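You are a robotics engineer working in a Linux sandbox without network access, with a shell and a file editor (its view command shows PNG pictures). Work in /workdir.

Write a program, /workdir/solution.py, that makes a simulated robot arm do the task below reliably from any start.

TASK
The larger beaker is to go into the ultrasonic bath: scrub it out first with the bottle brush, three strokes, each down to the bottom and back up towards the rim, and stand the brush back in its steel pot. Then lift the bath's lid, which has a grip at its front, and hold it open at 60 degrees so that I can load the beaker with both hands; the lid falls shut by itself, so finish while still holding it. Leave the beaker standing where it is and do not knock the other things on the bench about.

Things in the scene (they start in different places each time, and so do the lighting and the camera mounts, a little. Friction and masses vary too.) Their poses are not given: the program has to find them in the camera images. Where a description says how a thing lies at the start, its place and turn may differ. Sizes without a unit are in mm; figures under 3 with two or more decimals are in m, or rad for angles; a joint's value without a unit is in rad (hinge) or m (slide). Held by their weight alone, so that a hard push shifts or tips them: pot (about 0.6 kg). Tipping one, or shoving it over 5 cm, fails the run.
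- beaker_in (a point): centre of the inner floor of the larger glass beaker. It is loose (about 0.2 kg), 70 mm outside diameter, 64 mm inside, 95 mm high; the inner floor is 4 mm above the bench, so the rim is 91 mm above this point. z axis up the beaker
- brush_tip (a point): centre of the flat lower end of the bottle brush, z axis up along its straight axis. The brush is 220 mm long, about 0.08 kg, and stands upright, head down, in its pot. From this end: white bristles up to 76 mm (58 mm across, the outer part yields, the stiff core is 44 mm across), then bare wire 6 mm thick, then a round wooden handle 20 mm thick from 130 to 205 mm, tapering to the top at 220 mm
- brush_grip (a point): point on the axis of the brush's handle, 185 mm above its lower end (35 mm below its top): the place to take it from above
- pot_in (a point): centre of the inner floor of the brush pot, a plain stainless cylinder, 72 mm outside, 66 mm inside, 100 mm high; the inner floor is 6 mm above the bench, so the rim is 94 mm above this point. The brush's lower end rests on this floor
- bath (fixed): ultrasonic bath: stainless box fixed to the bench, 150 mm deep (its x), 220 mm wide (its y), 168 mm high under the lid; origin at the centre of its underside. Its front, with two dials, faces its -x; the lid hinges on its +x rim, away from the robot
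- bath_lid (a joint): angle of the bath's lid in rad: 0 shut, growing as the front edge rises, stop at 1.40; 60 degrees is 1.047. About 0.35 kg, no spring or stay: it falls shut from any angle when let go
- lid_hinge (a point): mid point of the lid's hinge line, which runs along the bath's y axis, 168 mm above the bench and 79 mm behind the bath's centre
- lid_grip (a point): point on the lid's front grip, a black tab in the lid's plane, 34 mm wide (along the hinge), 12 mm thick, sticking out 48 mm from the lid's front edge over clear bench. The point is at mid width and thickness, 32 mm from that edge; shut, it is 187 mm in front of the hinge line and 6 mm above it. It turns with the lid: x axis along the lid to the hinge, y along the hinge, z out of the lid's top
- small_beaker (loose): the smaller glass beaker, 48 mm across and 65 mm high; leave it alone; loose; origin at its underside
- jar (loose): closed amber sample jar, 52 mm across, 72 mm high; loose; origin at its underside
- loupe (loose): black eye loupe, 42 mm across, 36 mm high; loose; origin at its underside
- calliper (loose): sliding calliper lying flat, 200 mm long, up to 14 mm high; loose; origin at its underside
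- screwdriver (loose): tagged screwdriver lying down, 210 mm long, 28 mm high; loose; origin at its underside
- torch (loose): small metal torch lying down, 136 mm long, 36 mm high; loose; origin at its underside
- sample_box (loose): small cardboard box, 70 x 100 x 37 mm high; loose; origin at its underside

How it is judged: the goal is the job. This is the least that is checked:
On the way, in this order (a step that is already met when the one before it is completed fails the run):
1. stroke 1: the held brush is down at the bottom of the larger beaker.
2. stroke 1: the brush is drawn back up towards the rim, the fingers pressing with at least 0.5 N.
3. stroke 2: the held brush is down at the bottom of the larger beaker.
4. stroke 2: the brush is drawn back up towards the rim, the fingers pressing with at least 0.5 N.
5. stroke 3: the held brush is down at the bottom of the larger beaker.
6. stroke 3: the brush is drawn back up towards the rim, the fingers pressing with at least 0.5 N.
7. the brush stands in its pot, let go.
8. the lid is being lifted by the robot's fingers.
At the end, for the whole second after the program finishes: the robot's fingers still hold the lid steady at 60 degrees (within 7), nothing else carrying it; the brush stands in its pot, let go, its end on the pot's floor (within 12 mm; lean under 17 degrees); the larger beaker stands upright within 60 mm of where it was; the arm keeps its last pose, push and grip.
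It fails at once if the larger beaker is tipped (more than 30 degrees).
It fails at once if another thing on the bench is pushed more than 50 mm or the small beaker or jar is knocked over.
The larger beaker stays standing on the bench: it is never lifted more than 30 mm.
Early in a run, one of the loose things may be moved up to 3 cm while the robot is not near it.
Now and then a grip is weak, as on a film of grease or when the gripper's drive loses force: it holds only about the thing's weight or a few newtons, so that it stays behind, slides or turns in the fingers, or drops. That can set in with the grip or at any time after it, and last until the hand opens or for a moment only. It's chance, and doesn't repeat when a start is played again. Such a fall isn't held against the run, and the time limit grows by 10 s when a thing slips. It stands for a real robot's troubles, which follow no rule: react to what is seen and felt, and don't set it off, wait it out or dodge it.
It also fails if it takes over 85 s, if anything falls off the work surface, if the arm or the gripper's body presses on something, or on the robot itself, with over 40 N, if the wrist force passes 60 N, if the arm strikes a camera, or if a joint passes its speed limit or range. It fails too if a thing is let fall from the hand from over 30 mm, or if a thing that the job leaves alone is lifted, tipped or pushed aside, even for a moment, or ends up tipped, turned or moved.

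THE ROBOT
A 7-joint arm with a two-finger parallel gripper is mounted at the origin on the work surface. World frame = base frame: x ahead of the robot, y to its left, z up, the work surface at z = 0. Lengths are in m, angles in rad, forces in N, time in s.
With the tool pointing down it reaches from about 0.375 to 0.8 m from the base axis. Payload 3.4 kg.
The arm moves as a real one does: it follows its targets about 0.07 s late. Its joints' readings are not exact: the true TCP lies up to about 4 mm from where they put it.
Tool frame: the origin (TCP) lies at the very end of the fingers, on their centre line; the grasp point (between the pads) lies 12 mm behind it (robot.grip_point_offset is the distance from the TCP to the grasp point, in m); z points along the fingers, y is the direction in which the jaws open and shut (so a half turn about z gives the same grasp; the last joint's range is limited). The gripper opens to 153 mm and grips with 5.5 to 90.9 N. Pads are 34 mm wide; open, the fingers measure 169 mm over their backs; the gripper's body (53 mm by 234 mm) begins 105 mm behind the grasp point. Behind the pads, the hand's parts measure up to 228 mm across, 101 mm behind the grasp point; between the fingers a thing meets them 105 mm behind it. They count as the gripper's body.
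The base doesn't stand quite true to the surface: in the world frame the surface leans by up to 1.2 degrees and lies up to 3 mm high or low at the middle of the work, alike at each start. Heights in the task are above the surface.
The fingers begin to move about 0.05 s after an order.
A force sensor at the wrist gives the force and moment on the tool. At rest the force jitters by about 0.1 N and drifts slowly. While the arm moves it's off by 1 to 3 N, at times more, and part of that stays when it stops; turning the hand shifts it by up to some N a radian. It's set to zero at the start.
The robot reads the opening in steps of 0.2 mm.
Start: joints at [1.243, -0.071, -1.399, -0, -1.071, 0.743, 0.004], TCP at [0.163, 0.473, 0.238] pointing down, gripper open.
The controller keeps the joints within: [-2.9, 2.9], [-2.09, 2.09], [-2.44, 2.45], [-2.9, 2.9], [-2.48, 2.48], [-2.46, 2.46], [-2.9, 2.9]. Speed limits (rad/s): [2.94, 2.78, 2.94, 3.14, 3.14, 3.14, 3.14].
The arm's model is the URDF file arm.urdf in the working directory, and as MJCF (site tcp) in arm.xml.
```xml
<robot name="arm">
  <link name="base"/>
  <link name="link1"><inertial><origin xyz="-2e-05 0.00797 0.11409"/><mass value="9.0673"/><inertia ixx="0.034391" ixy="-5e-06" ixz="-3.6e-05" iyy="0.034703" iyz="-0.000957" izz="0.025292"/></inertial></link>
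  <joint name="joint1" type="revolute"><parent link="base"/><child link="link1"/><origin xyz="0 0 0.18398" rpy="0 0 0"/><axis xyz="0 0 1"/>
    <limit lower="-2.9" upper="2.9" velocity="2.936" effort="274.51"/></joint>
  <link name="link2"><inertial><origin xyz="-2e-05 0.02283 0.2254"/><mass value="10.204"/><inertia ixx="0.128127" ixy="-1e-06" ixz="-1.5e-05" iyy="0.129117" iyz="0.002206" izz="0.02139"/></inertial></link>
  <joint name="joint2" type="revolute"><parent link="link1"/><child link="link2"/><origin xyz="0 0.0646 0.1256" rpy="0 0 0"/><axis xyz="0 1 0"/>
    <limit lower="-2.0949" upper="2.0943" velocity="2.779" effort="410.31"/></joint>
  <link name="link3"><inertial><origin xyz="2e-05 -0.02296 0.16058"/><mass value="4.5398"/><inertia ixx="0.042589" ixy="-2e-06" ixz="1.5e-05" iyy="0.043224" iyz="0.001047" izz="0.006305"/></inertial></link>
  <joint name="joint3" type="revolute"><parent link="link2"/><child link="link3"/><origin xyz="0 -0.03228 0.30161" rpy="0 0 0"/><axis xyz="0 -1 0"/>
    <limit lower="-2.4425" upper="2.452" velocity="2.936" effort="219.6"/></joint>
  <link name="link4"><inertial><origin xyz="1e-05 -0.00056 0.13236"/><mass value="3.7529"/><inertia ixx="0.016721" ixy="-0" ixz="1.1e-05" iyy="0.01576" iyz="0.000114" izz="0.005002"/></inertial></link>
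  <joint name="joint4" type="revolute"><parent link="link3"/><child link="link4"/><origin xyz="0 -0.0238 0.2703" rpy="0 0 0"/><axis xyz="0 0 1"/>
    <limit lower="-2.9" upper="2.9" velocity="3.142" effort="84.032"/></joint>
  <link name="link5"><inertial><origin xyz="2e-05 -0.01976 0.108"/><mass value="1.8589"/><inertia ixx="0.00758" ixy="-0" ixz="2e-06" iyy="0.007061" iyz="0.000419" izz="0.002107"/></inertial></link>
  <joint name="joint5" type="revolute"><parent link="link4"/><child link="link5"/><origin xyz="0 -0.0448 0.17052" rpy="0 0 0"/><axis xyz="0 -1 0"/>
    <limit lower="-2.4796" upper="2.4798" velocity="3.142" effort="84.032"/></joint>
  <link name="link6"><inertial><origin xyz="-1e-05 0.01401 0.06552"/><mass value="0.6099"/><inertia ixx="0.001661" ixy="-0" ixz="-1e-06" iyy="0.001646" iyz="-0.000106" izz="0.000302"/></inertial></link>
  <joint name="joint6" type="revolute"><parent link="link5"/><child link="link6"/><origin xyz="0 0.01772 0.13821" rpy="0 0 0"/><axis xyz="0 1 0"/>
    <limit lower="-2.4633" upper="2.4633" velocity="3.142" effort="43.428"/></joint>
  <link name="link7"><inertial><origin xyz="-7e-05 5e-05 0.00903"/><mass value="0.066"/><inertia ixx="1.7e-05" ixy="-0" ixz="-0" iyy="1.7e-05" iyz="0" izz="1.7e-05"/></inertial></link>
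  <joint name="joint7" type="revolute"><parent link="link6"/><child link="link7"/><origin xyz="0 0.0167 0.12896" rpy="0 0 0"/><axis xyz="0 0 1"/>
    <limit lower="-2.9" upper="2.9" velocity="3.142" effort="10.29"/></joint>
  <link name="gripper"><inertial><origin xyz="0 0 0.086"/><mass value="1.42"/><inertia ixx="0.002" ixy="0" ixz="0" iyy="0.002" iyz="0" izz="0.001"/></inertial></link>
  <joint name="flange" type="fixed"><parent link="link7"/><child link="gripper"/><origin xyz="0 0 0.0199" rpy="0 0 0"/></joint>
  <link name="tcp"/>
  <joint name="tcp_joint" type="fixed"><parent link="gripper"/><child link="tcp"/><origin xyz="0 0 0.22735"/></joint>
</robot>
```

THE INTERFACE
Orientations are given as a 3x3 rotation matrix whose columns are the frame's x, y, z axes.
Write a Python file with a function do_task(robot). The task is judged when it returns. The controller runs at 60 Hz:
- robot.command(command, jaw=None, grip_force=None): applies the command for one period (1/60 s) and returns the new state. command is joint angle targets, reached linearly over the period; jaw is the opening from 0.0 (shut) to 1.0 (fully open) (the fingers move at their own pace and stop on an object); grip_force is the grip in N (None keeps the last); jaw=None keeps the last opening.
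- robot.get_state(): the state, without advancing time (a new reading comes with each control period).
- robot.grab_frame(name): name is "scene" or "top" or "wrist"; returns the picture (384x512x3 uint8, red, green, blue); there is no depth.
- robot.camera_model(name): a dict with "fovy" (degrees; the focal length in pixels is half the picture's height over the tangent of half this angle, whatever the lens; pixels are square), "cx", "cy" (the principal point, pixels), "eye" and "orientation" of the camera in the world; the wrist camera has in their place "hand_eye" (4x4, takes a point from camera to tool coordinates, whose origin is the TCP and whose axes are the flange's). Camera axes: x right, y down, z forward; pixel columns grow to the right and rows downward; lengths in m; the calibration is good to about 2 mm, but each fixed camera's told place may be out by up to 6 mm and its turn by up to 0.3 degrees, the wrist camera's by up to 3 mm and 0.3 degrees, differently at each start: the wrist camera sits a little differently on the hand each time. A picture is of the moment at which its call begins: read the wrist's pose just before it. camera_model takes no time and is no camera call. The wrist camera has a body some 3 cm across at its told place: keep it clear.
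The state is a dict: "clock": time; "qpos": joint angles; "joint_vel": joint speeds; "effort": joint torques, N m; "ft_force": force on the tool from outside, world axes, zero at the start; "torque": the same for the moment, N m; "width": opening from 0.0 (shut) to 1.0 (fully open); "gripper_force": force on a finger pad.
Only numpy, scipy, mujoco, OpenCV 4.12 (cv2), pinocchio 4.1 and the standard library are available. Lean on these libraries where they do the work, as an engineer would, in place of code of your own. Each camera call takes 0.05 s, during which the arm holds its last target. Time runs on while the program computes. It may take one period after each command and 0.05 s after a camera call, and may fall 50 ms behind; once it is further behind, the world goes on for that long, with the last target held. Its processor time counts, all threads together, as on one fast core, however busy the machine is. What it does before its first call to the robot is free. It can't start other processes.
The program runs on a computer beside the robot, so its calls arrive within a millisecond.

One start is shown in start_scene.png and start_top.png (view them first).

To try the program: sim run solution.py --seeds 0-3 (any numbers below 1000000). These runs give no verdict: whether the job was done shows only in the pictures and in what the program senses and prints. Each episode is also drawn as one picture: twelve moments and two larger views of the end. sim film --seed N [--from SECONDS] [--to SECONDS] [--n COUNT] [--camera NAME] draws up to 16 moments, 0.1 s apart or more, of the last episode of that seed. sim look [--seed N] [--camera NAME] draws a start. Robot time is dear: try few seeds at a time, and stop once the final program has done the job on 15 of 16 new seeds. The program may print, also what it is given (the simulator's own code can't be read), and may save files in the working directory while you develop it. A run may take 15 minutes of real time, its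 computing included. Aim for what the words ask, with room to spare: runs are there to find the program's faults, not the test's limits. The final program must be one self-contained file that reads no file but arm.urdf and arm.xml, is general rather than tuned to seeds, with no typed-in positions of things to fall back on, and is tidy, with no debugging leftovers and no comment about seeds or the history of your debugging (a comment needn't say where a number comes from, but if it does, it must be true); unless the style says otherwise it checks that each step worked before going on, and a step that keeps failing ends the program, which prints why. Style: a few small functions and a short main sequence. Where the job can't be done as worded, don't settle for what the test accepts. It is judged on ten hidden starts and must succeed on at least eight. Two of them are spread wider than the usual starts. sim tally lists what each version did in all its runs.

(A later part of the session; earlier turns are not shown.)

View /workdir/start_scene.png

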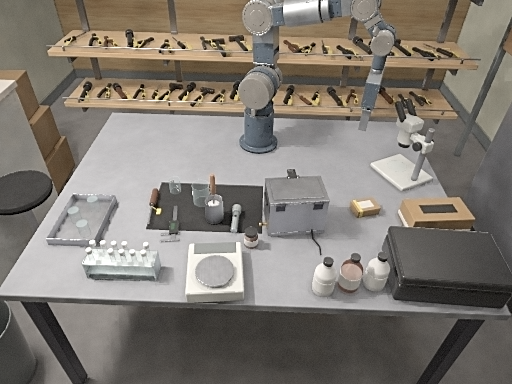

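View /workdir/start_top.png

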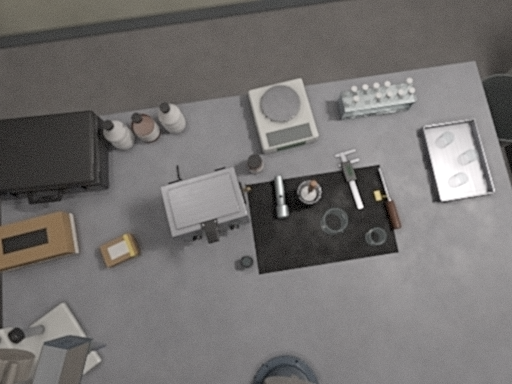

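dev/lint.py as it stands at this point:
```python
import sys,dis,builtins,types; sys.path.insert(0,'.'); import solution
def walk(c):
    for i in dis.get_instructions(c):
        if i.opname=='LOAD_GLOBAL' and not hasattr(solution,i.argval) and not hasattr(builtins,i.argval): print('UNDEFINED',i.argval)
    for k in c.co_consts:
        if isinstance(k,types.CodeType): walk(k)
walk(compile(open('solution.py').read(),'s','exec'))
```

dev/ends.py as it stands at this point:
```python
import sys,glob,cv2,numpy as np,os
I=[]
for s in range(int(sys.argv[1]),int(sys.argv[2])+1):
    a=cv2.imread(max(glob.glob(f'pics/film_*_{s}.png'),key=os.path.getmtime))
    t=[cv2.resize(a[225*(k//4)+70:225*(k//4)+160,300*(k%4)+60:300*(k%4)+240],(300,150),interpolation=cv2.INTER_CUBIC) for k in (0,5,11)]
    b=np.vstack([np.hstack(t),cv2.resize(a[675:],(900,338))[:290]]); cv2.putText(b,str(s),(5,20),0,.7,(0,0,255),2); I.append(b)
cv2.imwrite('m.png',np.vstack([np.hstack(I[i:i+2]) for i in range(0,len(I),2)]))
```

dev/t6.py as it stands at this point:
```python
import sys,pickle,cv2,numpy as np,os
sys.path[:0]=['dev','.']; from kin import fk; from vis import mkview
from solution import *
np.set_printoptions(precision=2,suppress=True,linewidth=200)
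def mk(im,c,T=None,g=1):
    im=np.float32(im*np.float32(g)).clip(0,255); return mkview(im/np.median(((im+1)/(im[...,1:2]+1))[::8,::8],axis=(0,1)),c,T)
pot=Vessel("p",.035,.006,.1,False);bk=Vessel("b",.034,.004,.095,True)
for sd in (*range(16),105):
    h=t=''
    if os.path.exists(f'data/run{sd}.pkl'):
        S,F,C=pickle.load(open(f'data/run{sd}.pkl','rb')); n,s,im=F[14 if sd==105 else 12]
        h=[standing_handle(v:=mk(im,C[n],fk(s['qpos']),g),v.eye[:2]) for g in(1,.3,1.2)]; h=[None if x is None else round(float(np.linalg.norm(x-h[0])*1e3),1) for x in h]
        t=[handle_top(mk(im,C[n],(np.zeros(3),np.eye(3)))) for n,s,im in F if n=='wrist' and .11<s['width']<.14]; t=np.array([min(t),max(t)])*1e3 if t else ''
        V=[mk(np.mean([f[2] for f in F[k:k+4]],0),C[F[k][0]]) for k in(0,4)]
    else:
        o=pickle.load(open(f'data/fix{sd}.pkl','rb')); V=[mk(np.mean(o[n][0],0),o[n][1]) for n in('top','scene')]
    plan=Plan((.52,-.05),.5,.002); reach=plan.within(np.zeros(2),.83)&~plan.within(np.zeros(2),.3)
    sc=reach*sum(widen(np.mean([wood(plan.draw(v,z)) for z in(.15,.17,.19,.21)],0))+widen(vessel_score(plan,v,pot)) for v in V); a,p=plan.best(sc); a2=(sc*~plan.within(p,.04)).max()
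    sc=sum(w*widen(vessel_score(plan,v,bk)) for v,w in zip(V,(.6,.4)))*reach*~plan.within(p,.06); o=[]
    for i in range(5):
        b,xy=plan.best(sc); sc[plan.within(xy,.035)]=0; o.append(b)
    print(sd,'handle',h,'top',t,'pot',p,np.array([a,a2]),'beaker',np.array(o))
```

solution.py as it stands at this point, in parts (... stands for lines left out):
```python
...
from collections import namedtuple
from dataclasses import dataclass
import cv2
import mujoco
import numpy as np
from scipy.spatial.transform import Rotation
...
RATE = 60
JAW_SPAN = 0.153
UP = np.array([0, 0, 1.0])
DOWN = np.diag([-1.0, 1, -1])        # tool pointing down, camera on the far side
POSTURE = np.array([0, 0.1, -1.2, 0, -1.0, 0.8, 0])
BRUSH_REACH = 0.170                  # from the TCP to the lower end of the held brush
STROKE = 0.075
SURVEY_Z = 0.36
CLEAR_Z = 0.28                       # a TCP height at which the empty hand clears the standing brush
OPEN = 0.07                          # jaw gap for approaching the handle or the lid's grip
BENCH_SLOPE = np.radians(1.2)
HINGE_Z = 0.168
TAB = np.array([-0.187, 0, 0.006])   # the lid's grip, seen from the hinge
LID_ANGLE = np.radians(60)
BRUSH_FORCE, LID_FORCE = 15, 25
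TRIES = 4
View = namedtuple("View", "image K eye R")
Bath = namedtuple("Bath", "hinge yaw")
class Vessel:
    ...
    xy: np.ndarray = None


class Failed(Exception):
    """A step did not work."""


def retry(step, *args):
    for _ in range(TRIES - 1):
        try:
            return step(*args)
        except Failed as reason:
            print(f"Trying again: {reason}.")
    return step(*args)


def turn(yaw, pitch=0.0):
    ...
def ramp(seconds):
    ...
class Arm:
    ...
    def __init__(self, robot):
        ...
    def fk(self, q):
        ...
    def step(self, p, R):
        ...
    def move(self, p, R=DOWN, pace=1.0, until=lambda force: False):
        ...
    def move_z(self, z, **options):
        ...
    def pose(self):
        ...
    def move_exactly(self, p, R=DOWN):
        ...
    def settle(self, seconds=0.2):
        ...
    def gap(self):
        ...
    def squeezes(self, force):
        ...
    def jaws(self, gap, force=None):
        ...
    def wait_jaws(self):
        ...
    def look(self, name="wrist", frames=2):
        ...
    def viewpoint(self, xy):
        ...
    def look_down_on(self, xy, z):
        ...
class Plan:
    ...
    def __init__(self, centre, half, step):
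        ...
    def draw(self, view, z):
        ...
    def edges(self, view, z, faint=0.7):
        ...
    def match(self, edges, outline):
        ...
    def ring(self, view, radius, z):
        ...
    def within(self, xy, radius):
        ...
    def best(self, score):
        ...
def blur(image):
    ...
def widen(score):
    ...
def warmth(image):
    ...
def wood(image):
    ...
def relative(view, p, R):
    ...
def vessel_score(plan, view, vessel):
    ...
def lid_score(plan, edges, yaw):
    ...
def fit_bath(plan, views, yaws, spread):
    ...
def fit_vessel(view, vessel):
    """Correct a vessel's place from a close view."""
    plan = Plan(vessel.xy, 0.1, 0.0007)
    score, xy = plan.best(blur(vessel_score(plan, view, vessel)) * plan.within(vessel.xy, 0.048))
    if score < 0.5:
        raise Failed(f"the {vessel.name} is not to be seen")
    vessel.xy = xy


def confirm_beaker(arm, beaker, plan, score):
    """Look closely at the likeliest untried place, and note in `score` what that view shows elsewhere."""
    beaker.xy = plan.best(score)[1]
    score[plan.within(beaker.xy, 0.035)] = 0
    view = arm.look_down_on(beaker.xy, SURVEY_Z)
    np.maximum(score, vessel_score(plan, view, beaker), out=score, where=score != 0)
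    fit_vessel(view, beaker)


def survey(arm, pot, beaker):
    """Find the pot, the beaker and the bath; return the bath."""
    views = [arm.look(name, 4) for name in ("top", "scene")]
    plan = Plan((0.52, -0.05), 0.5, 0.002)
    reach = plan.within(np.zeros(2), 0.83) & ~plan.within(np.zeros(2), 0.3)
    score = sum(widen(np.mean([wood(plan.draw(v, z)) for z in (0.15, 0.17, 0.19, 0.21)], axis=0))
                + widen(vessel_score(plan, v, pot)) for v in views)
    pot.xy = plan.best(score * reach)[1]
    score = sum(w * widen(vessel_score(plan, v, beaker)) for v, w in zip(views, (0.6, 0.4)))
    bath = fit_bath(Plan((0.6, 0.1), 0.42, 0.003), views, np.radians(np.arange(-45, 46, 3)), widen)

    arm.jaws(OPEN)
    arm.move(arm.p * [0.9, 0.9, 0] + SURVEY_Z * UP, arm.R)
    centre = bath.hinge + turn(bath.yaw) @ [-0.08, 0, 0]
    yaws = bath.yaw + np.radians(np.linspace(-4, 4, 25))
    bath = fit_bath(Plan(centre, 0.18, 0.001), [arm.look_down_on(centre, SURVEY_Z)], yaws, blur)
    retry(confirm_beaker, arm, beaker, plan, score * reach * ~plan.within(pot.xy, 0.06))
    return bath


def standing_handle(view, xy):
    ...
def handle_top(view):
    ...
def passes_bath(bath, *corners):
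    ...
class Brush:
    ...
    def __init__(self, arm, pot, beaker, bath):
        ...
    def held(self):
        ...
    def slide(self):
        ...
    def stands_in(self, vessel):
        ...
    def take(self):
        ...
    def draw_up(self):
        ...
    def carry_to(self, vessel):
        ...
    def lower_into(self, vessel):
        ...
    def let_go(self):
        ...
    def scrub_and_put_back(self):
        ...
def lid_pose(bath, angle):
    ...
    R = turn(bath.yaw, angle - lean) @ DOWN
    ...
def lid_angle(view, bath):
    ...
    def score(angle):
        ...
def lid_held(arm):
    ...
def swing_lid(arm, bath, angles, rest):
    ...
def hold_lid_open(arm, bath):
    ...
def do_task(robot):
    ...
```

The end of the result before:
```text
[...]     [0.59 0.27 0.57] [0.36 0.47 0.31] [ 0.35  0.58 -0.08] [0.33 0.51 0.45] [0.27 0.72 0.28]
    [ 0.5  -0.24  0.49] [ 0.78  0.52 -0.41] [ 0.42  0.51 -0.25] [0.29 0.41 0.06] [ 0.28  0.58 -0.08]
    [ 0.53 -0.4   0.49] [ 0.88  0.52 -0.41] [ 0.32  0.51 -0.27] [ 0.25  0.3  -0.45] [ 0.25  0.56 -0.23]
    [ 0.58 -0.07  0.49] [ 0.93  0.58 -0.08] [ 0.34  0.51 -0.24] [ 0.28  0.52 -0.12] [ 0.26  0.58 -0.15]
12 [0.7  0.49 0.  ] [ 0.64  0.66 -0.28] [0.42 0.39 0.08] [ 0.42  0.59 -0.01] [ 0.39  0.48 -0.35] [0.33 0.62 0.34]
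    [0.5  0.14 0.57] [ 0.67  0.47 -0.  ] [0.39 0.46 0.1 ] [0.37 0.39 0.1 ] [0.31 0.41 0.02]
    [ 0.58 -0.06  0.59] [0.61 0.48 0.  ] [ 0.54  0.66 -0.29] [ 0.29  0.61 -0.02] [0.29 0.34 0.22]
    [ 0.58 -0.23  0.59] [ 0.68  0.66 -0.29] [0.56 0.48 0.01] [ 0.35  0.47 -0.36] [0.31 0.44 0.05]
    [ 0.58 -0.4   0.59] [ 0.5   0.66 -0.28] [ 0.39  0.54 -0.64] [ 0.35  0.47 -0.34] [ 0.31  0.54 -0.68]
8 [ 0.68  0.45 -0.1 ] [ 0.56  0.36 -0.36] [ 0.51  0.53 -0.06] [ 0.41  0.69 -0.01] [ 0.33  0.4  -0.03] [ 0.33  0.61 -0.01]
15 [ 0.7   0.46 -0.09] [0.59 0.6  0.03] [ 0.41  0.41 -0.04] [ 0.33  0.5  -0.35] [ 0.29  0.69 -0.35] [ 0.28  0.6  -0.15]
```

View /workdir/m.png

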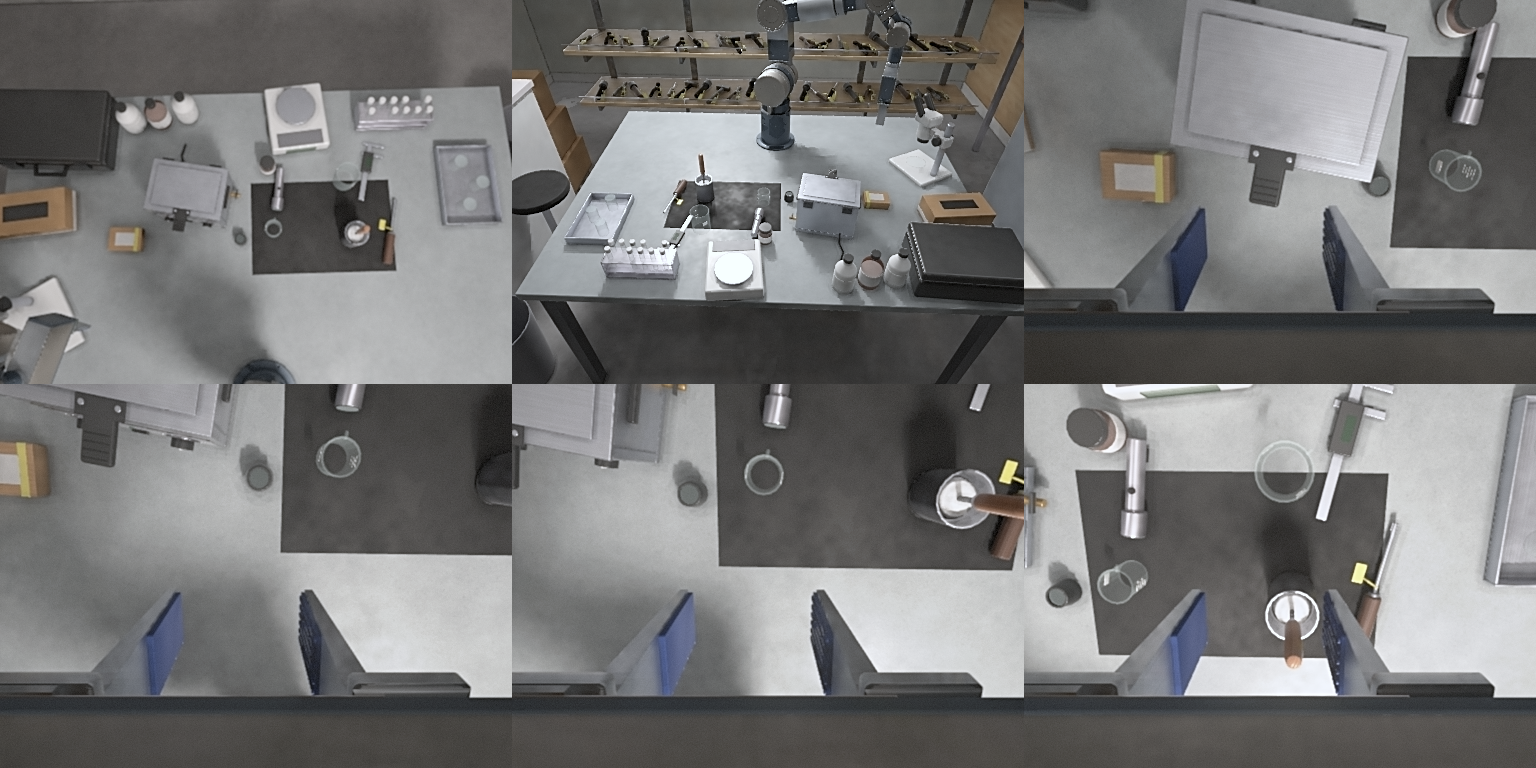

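```bash
cd /workdir; cat > dev/t8.py <<'E'
exec(open('dev/t6.py').read().split('for sd in')[0])
from collections import defaultdict
R=defaultdict(list);T={203:(.65,-.275),109:(.525,-.425),105:(.525,-.405)}
plan=Plan((.52,-.05),.5,.002); reach=plan.within(np.zeros(2),.83)&~plan.within(np.zeros(2),.3)
for sd in (*range(16),*T):
    if sd in T:
        S,F,C=pickle.load(open(f'data/run{sd}.pkl','rb'));V=[mk(np.mean([f[2] for f in F[k:k+4]],0),C[F[k][0]]) for k in(0,4)]
    else:
        o=pickle.load(open(f'data/fix{sd}.pkl','rb')); V=[mk(np.mean(o[n][0],0),o[n][1]) for n in('top','scene')]
    p=plan.best(reach*sum(widen(np.mean([wood(plan.draw(v,z)) for z in(.15,.17,.19,.21)],0))+widen(vessel_score(plan,v,pot)) for v in V))[1]
    m=reach&~plan.within(p,.06); B=[vessel_score(plan,v,bk) for v in V]
    t=np.array(T[sd]) if sd in T else plan.best((.6*widen(B[0])+.4*widen(B[1]))*m)[1]; near=plan.within(t,.03)
    for r in (.02,.025):
      Sm=[vessel_score(plan,v,Vessel('',r,.004,.065,True)) for v in V]
      for k in (0,.3,.5,.7):
        for w in(.6,.4):
          sc=sum(u*(widen(b)-k*widen(s)) for u,b,s in zip((w,1-w),B,Sm))*m; R[r,k,w].append(sc[near].max()-sc[~near].max())
for k,v in R.items(): print(k,np.sort(v)[:6],np.mean(v).round(2))
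E
python dev/t8.py
```

```text
(0.02, 0, 0.6) [-0.07 -0.04 -0.03  0.04  0.18  0.21] 0.23
(0.02, 0, 0.4) [-0.08 -0.    0.03  0.11  0.15  0.19] 0.25
(0.02, 0.3, 0.6) [0.01 0.03 0.07 0.16 0.16 0.21] 0.26
(0.02, 0.3, 0.4) [-0.05  0.04  0.1   0.11  0.16  0.17] 0.23
(0.02, 0.5, 0.6) [0.02 0.03 0.05 0.09 0.14 0.19] 0.22
(0.02, 0.5, 0.4) [-0.06  0.03  0.05  0.09  0.09  0.15] 0.19
(0.02, 0.7, 0.6) [-0.05  0.01  0.01  0.07  0.07  0.17] 0.17
(0.02, 0.7, 0.4) [-0.07 -0.02 -0.01  0.03  0.09  0.1 ] 0.15
(0.025, 0, 0.6) [-0.07 -0.04 -0.03  0.04  0.18  0.21] 0.23
(0.025, 0, 0.4) [-0.08 -0.    0.03  0.11  0.15  0.19] 0.25
(0.025, 0.3, 0.6) [0.02 0.04 0.09 0.16 0.18 0.19] 0.23
(0.025, 0.3, 0.4) [-0.06  0.05  0.1   0.1   0.15  0.17] 0.2
(0.025, 0.5, 0.6) [0.01 0.07 0.08 0.08 0.14 0.16] 0.19
(0.025, 0.5, 0.4) [-0.08  0.02  0.03  0.08  0.08  0.09] 0.15
(0.025, 0.7, 0.6) [-0.05 -0.01  0.06  0.07  0.07  0.08] 0.13
(0.025, 0.7, 0.4) [-0.1  -0.05 -0.    0.01  0.01  0.03] 0.09
```

```bash
cd /workdir; python - <<'E'
s=open('solution.py').read()
def rep(a,b):
    global s
    assert a in s,a
    s=s.replace(a,b)
a,b=s.index('def confirm_beaker'),s.index('def survey')
s=s[:a]+'''def confirm_beaker(arm, beaker, plan, score):
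    """Take a close look at the likeliest place that has not been tried yet."""
    beaker.xy = plan.best(score)[1]
    score[plan.within(beaker.xy, 0.035)] = 0
    fit_vessel(arm.look_down_on(beaker.xy, CLEAR_Z), beaker)


'''+s[b:]
rep('''    score = sum(w * widen(vessel_score(plan, v, beaker)) for v, w in zip(views, (0.6, 0.4)))
''','''    decoy = Vessel("smaller round thing", radius=0.022, floor=0.004, rim=0.065, glass=True)
    score = sum(weight * (widen(vessel_score(plan, v, beaker)) - 0.3 * widen(vessel_score(plan, v, decoy)))
                for v, weight in zip(views, (0.6, 0.4)))
''')
rep("~plan.within(pot.xy, 0.06))","~plan.within(pot.xy, 0.06), tries=8)")
rep("def retry(step, *args):\n    for _ in range(TRIES - 1)","def retry(step, *args, tries=4):\n    for _ in range(tries - 1)"); rep("TRIES = 4\n","")
rep("if score < 0.5:","if score < 0.55:")
open('solution.py','w').write(s)
E
python dev/lint.py; sim run solution.py --seeds 300-303 | grep -v drawn | tee /tmp/o; [ $(grep -c Done /tmp/o) = 4 ] && sim run solution.py --seeds 304-307 | grep -v drawn && python dev/ends.py 300 307
```

View /workdir/m.png

```text
seed 300: ran (60.96 s, 2.84 s of it while the program computed)
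  peaks (forces smoothed over 0.04 s; joint_speed as a share of its limit): {'wrist_N': 11.5, 'joint_speed': 0.4}
  printed:
    Trying again: the brush is not firmly held.
    Done: holding the lid at about 60 degrees.
seed 301: ran (49.42 s, 2.88 s of it while the program computed)
  peaks (forces smoothed over 0.04 s; joint_speed as a share of its limit): {'wrist_N': 16.23, 'joint_speed': 0.39}
  printed:
    Done: holding the lid at about 60 degrees.
seed 302: ran (47.76 s, 2.79 s of it while the program computed)
  peaks (forces smoothed over 0.04 s; joint_speed as a share of its limit): {'wrist_N': 11.21, 'joint_speed': 0.39}
  printed:
    Done: holding the lid at about 58 degrees.
seed 303: ran (50.4 s, 2.77 s of it while the program computed)
  peaks (forces smoothed over 0.04 s; joint_speed as a share of its limit): {'wrist_N': 10.85, 'joint_speed': 0.36}
  printed:
    Done: holding the lid at about 60 degrees.
4 run
seed 304: ran (50.44 s, 2.96 s of it while the program computed)
  peaks (forces smoothed over 0.04 s; joint_speed as a share of its limit): {'wrist_N': 10.52, 'joint_speed': 0.44}
  printed:
    Done: holding the lid at about 60 degrees.
seed 305: ran (50.68 s, 2.88 s of it while the program computed)
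  peaks (forces smoothed over 0.04 s; joint_speed as a share of its limit): {'wrist_N': 10.05, 'joint_speed': 0.5}
  printed:
    Done: holding the lid at about 58 degrees.
seed 306: ran (50.93 s, 2.78 s of it while the program computed)
  peaks (forces smoothed over 0.04 s; joint_speed as a share of its limit): {'wrist_N': 10.53, 'joint_speed': 0.38}
  printed:
    Done: holding the lid at about 60 degrees.
seed 307: ran (48.88 s, 2.77 s of it while the program computed)
  peaks (forces smoothed over 0.04 s; joint_speed as a share of its limit): {'wrist_N': 22.17, 'joint_speed': 0.4}
  printed:
    Done: holding the lid at about 60 degrees.
4 run
```

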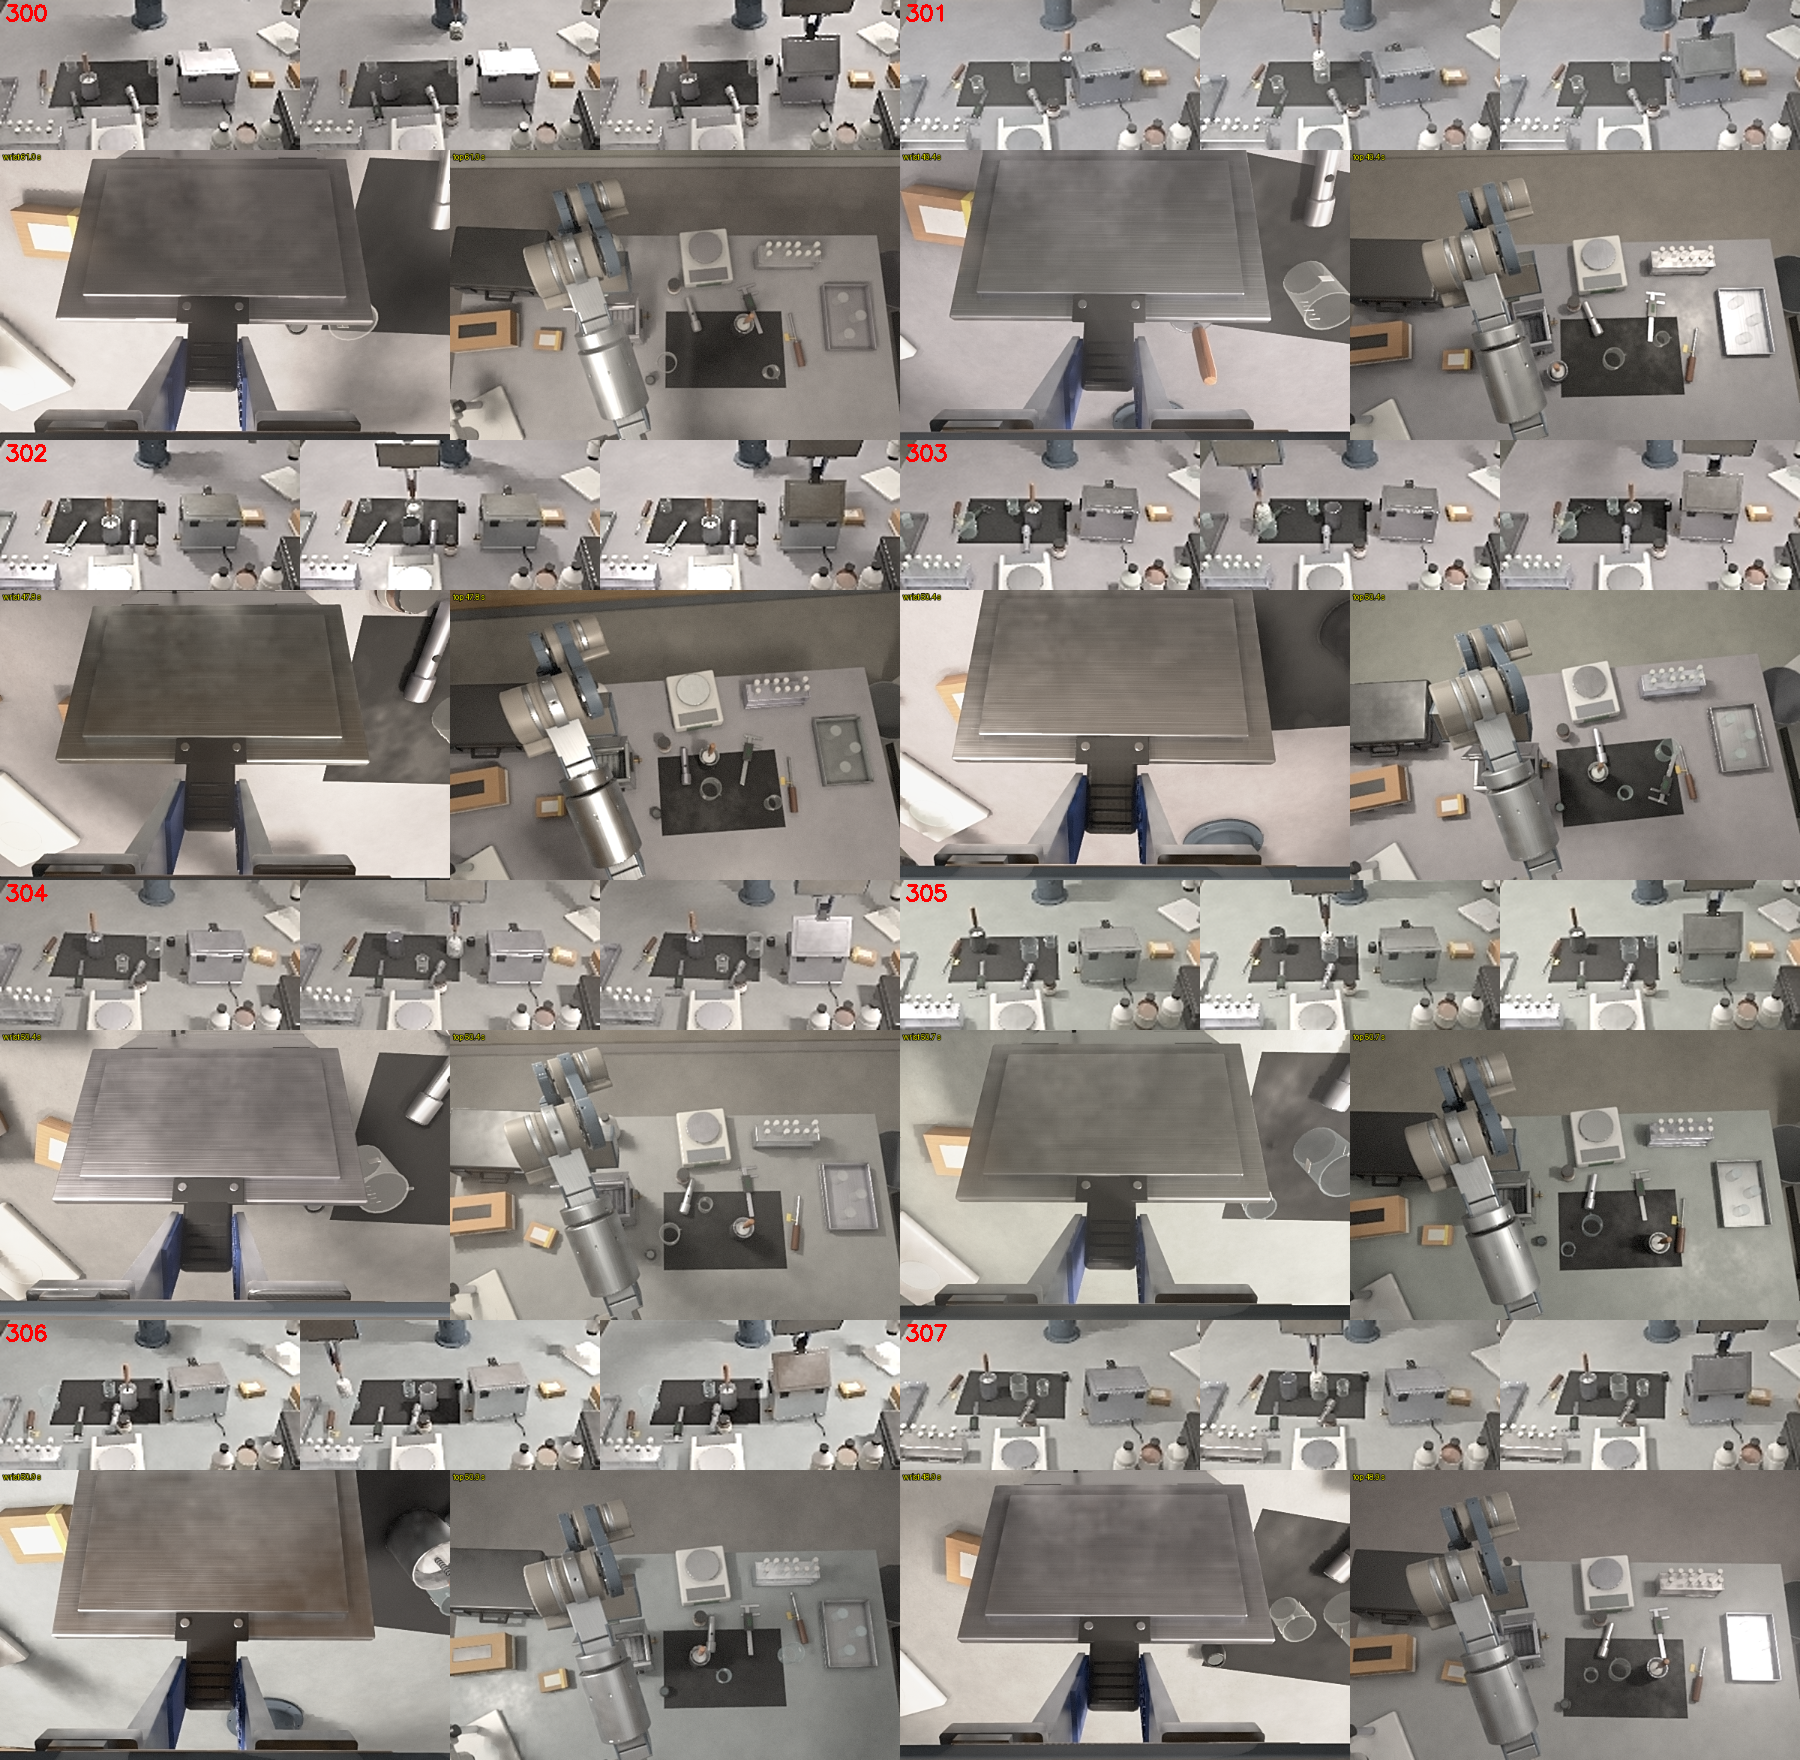

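```bash
cd /workdir; sim film --seed 301 --from 38.5 --to 46 --n 12 --camera wrist > /tmp/o; cp $(grep -o '/workdir.*png' /tmp/o) m.png; sim film --seed 300 --from 12 --to 27 --n 16 --camera wrist > /tmp/o; cp $(grep -o '/workdir.*png' /tmp/o) m2.png
```

View /workdir/m.png

View /workdir/m2.png

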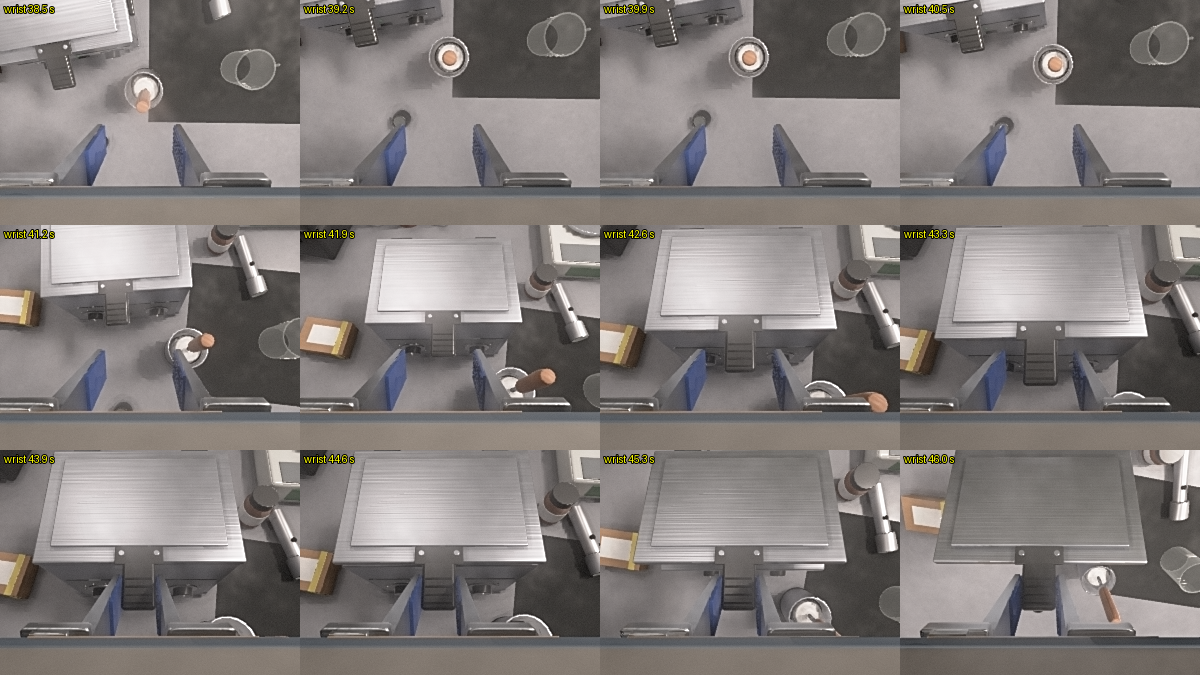

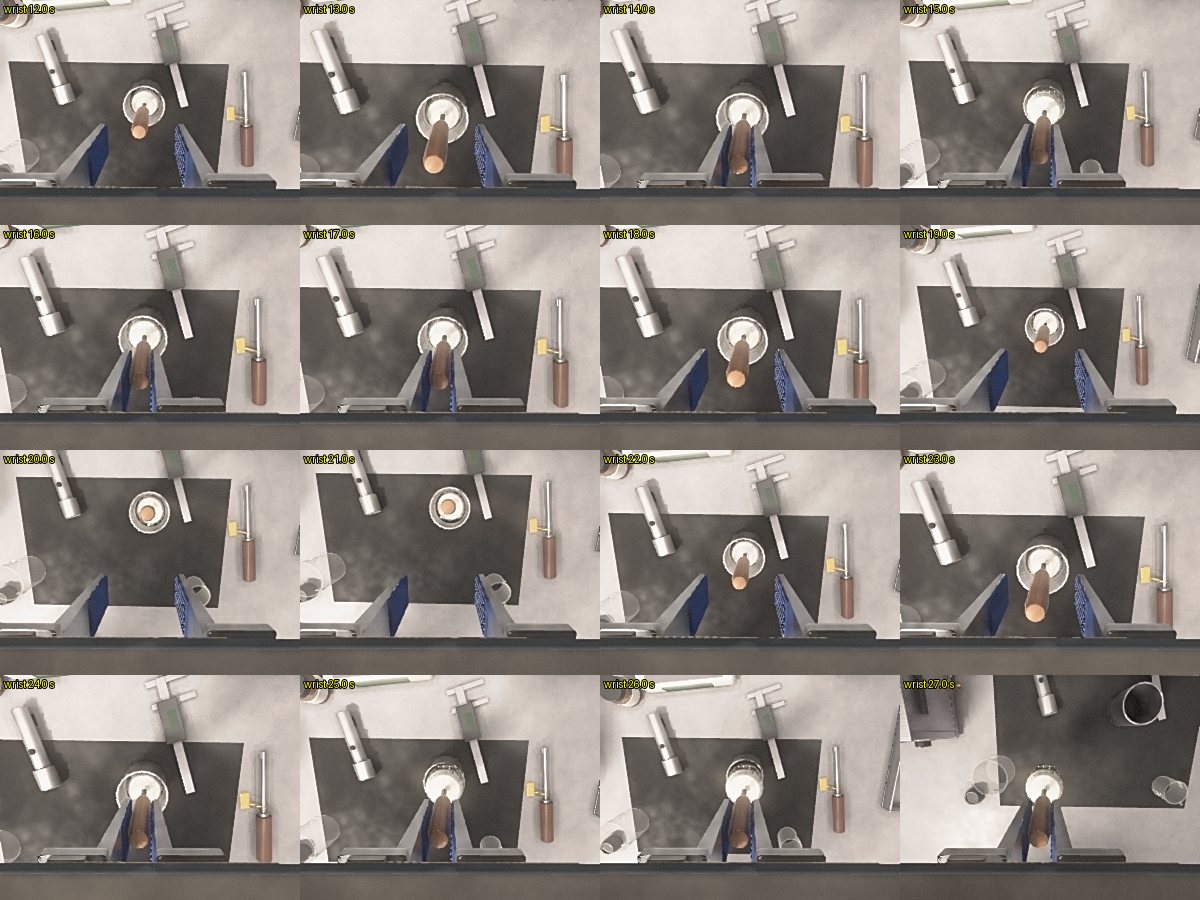

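```bash
cd /workdir; sim run solution.py --seeds 308-311 | grep -v drawn | tee /tmp/o; [ $(grep -c Done /tmp/o) = 4 ] && sim run solution.py --seeds 312-315 | grep -v drawn && python dev/ends.py 308 315; sim tally solution.py
```

View /workdir/m.png

```text
seed 308: ran (49.13 s, 2.87 s of it while the program computed)
  peaks (forces smoothed over 0.04 s; joint_speed as a share of its limit): {'wrist_N': 15.39, 'joint_speed': 0.39}
  printed:
    Done: holding the lid at about 60 degrees.
seed 309: ran (50.23 s, 2.82 s of it while the program computed)
  peaks (forces smoothed over 0.04 s; joint_speed as a share of its limit): {'wrist_N': 12.97, 'joint_speed': 0.38}
  printed:
    Done: holding the lid at about 60 degrees.
seed 310: ran (68.37 s, 2.85 s of it while the program computed)
  peaks (forces smoothed over 0.04 s; joint_speed as a share of its limit): {'wrist_N': 10.55, 'joint_speed': 0.5}
  printed:
    Trying again: the brush is not firmly held.
    Done: holding the lid at about 60 degrees.
seed 311: ran (50.03 s, 2.87 s of it while the program computed)
  peaks (forces smoothed over 0.04 s; joint_speed as a share of its limit): {'wrist_N': 12.1, 'joint_speed': 0.38}
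  printed:
    Done: holding the lid at about 60 degrees.
4 run
seed 312: ran (50.46 s, 2.88 s of it while the program computed)
  peaks (forces smoothed over 0.04 s; joint_speed as a share of its limit): {'wrist_N': 10.5, 'joint_speed': 0.4}
  printed:
    Done: holding the lid at about 58 degrees.
seed 313: ran (47.98 s, 2.79 s of it while the program computed)
  peaks (forces smoothed over 0.04 s; joint_speed as a share of its limit): {'wrist_N': 10.57, 'joint_speed': 0.38}
  printed:
    Done: holding the lid at about 60 degrees.
seed 314: ran (48.22 s, 2.87 s of it while the program computed)
  peaks (forces smoothed over 0.04 s; joint_speed as a share of its limit): {'wrist_N': 12.55, 'joint_speed': 0.4}
  printed:
    Done: holding the lid at about 60 degrees.
seed 315: ran (48.98 s, 2.8 s of it while the program computed)
  peaks (forces smoothed over 0.04 s; joint_speed as a share of its limit): {'wrist_N': 9.49, 'joint_speed': 0.4}
  printed:
    Done: holding the lid at about 58 degrees.
4 run
versions 1-4: 24 runs
version 5, dev/rec.py: 5 runs, on seeds 8-12; peak wrist force 62 N, highest fall 54 mm, largest shift of a thing to be left alone 0 mm
version 6, dev/rec.py: 1 runs, on seeds 9; peak wrist force 1 N, highest fall 0 mm, largest shift of a thing to be left alone 0 mm
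version 7, dev/rec.py: 3 runs, on seeds 3-5; peak wrist force 1 N, highest fall 0 mm, largest shift of a thing to be left alone 0 mm
version 8, dev/rec.py: 1 runs, on seeds 9; peak wrist force 9 N, highest fall 0 mm, largest shift of a thing to be left alone 0 mm
version 9, dev/rec.py: 3 runs, on seeds 3-5; peak wrist force 5 N, highest fall 104 mm, largest shift of a thing to be left alone 0 mm
version 10, dev/rec.py: 2 runs, on seeds 6-7; peak wrist force 11 N, highest fall 32 mm, largest shift of a thing to be left alone 1 mm
version 11, dev/rec.py: 2 runs, on seeds 0,15; peak wrist force 14 N, highest fall 0 mm, largest shift of a thing to be left alone 0 mm
version 12, solution.py: 10 runs, on seeds 100-109; peak wrist force 12 N, highest fall 0 mm, largest shift of a thing to be left alone 0 mm
version 13, dev/rec.py: 1 runs, on seeds 105; peak wrist force 1 N, highest fall 0 mm, largest shift of a thing to be left alone 0 mm
version 14, solution.py: 5 runs, on seeds 105,200-203; peak wrist force 18 N, highest fall 0 mm, largest shift of a thing to be left alone 0 mm
version 15, dev/rec.py: 2 runs, on seeds 109,203; peak wrist force 1 N, highest fall 0 mm, largest shift of a thing to be left alone 0 mm
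version 16, solution.py as it stands: 16 runs, on seeds 300-315; peak wrist force 22 N, highest fall 0 mm, largest shift of a thing to be left alone 0 mm
```

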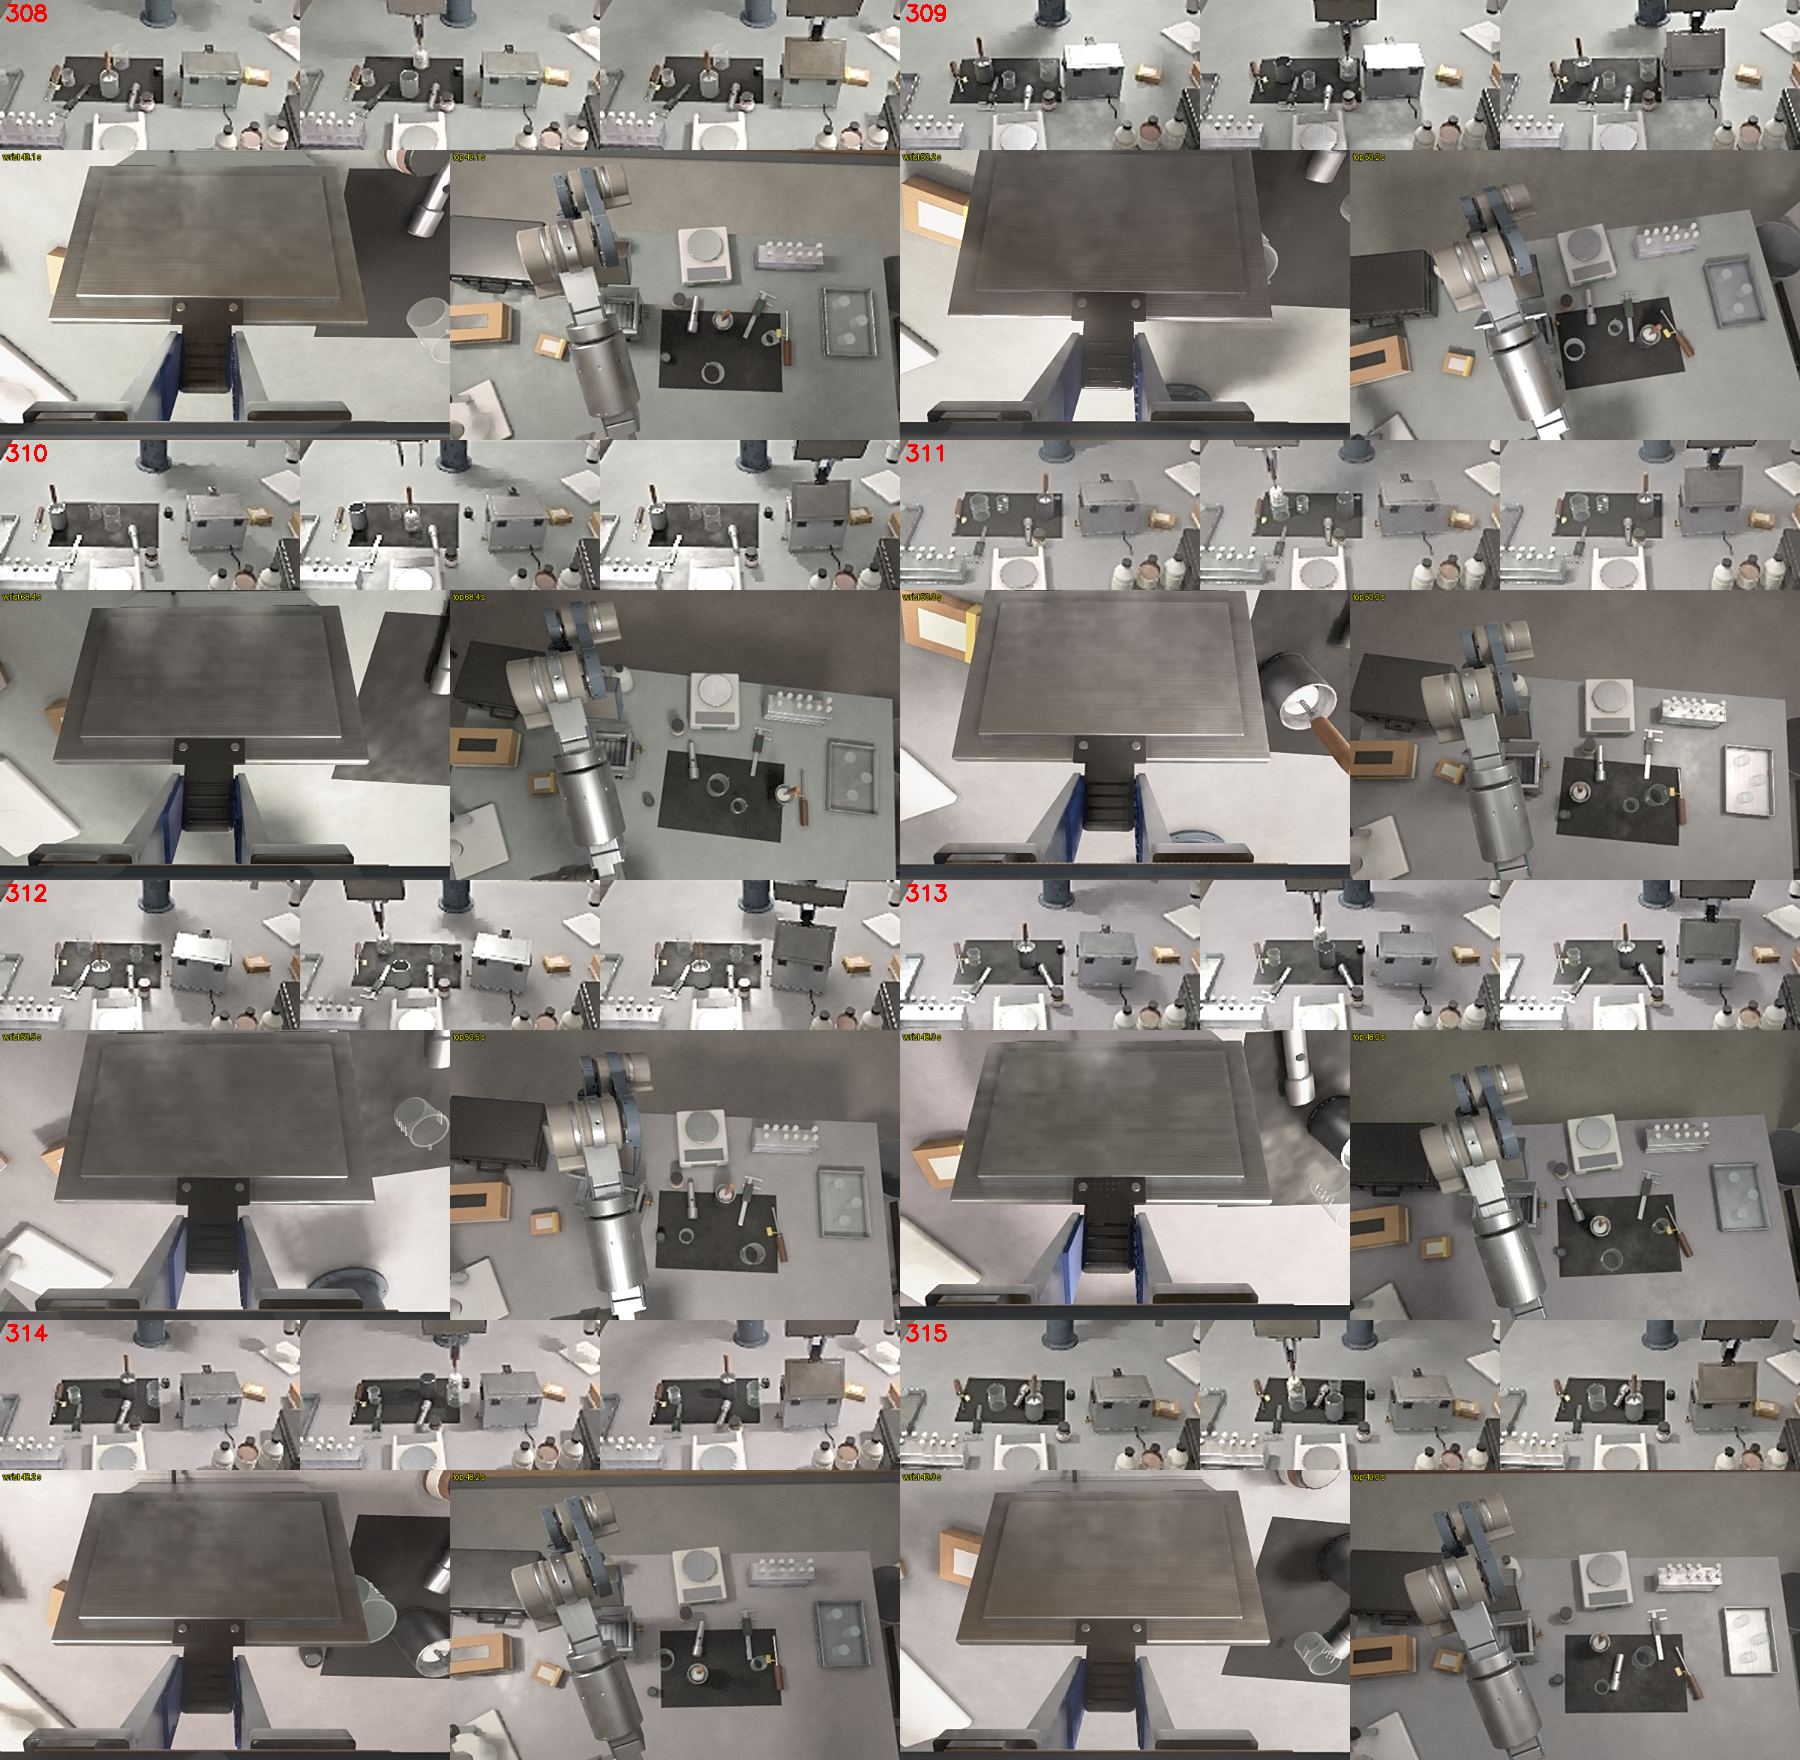

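```bash
cd /workdir; sim film --seed 310 --from 13.5 --to 28.5 --n 16 --camera wrist > /tmp/o; cp $(grep -o '/workdir.*png' /tmp/o) m.png; grep -nE 'DBG|seed|pickle|print' solution.py; wc -l solution.py
```

View /workdir/m.png

```text
51:            print(f"Trying again: {reason}.")
460:    print(f"Done: holding the lid at about {np.degrees(angle):.0f} degrees.")
472:        print(f"Stopped: {reason}.")
472 solution.py
```

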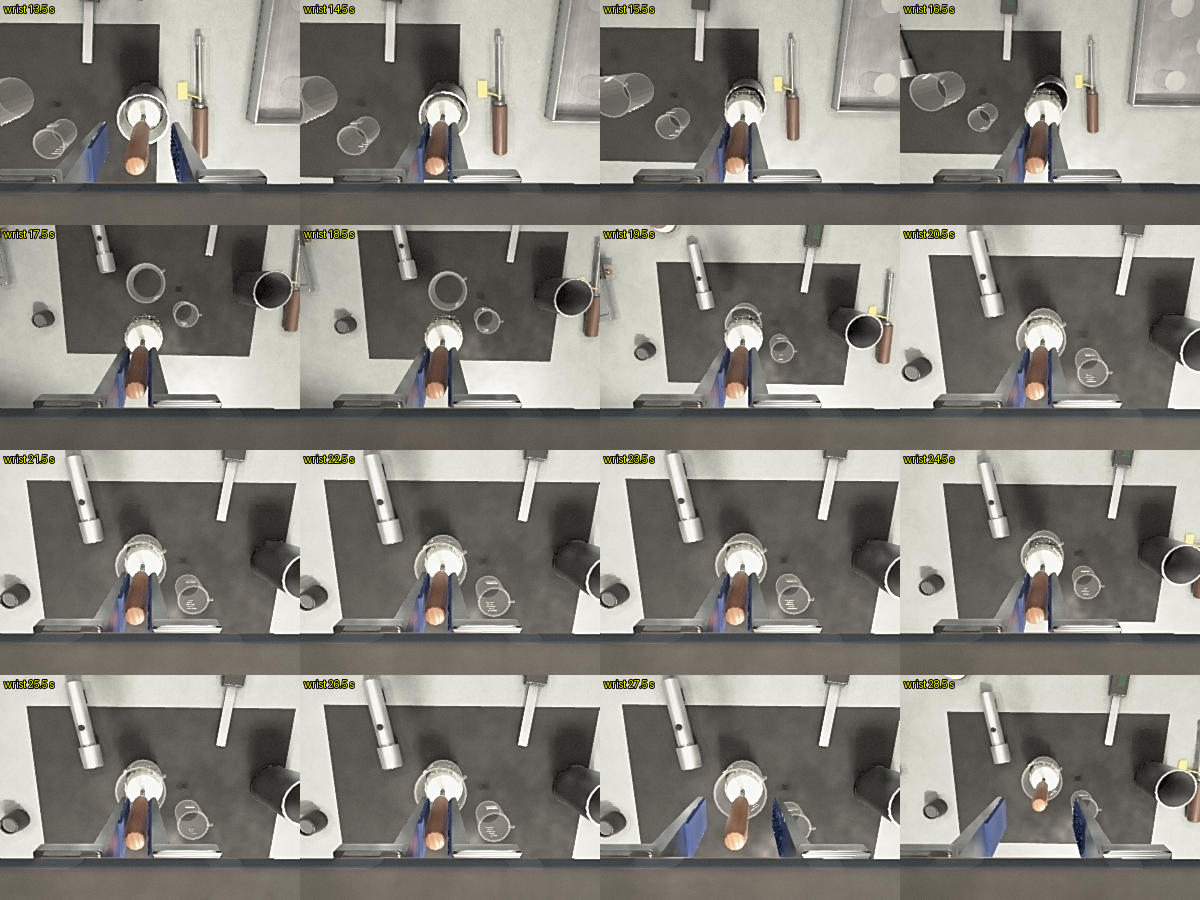

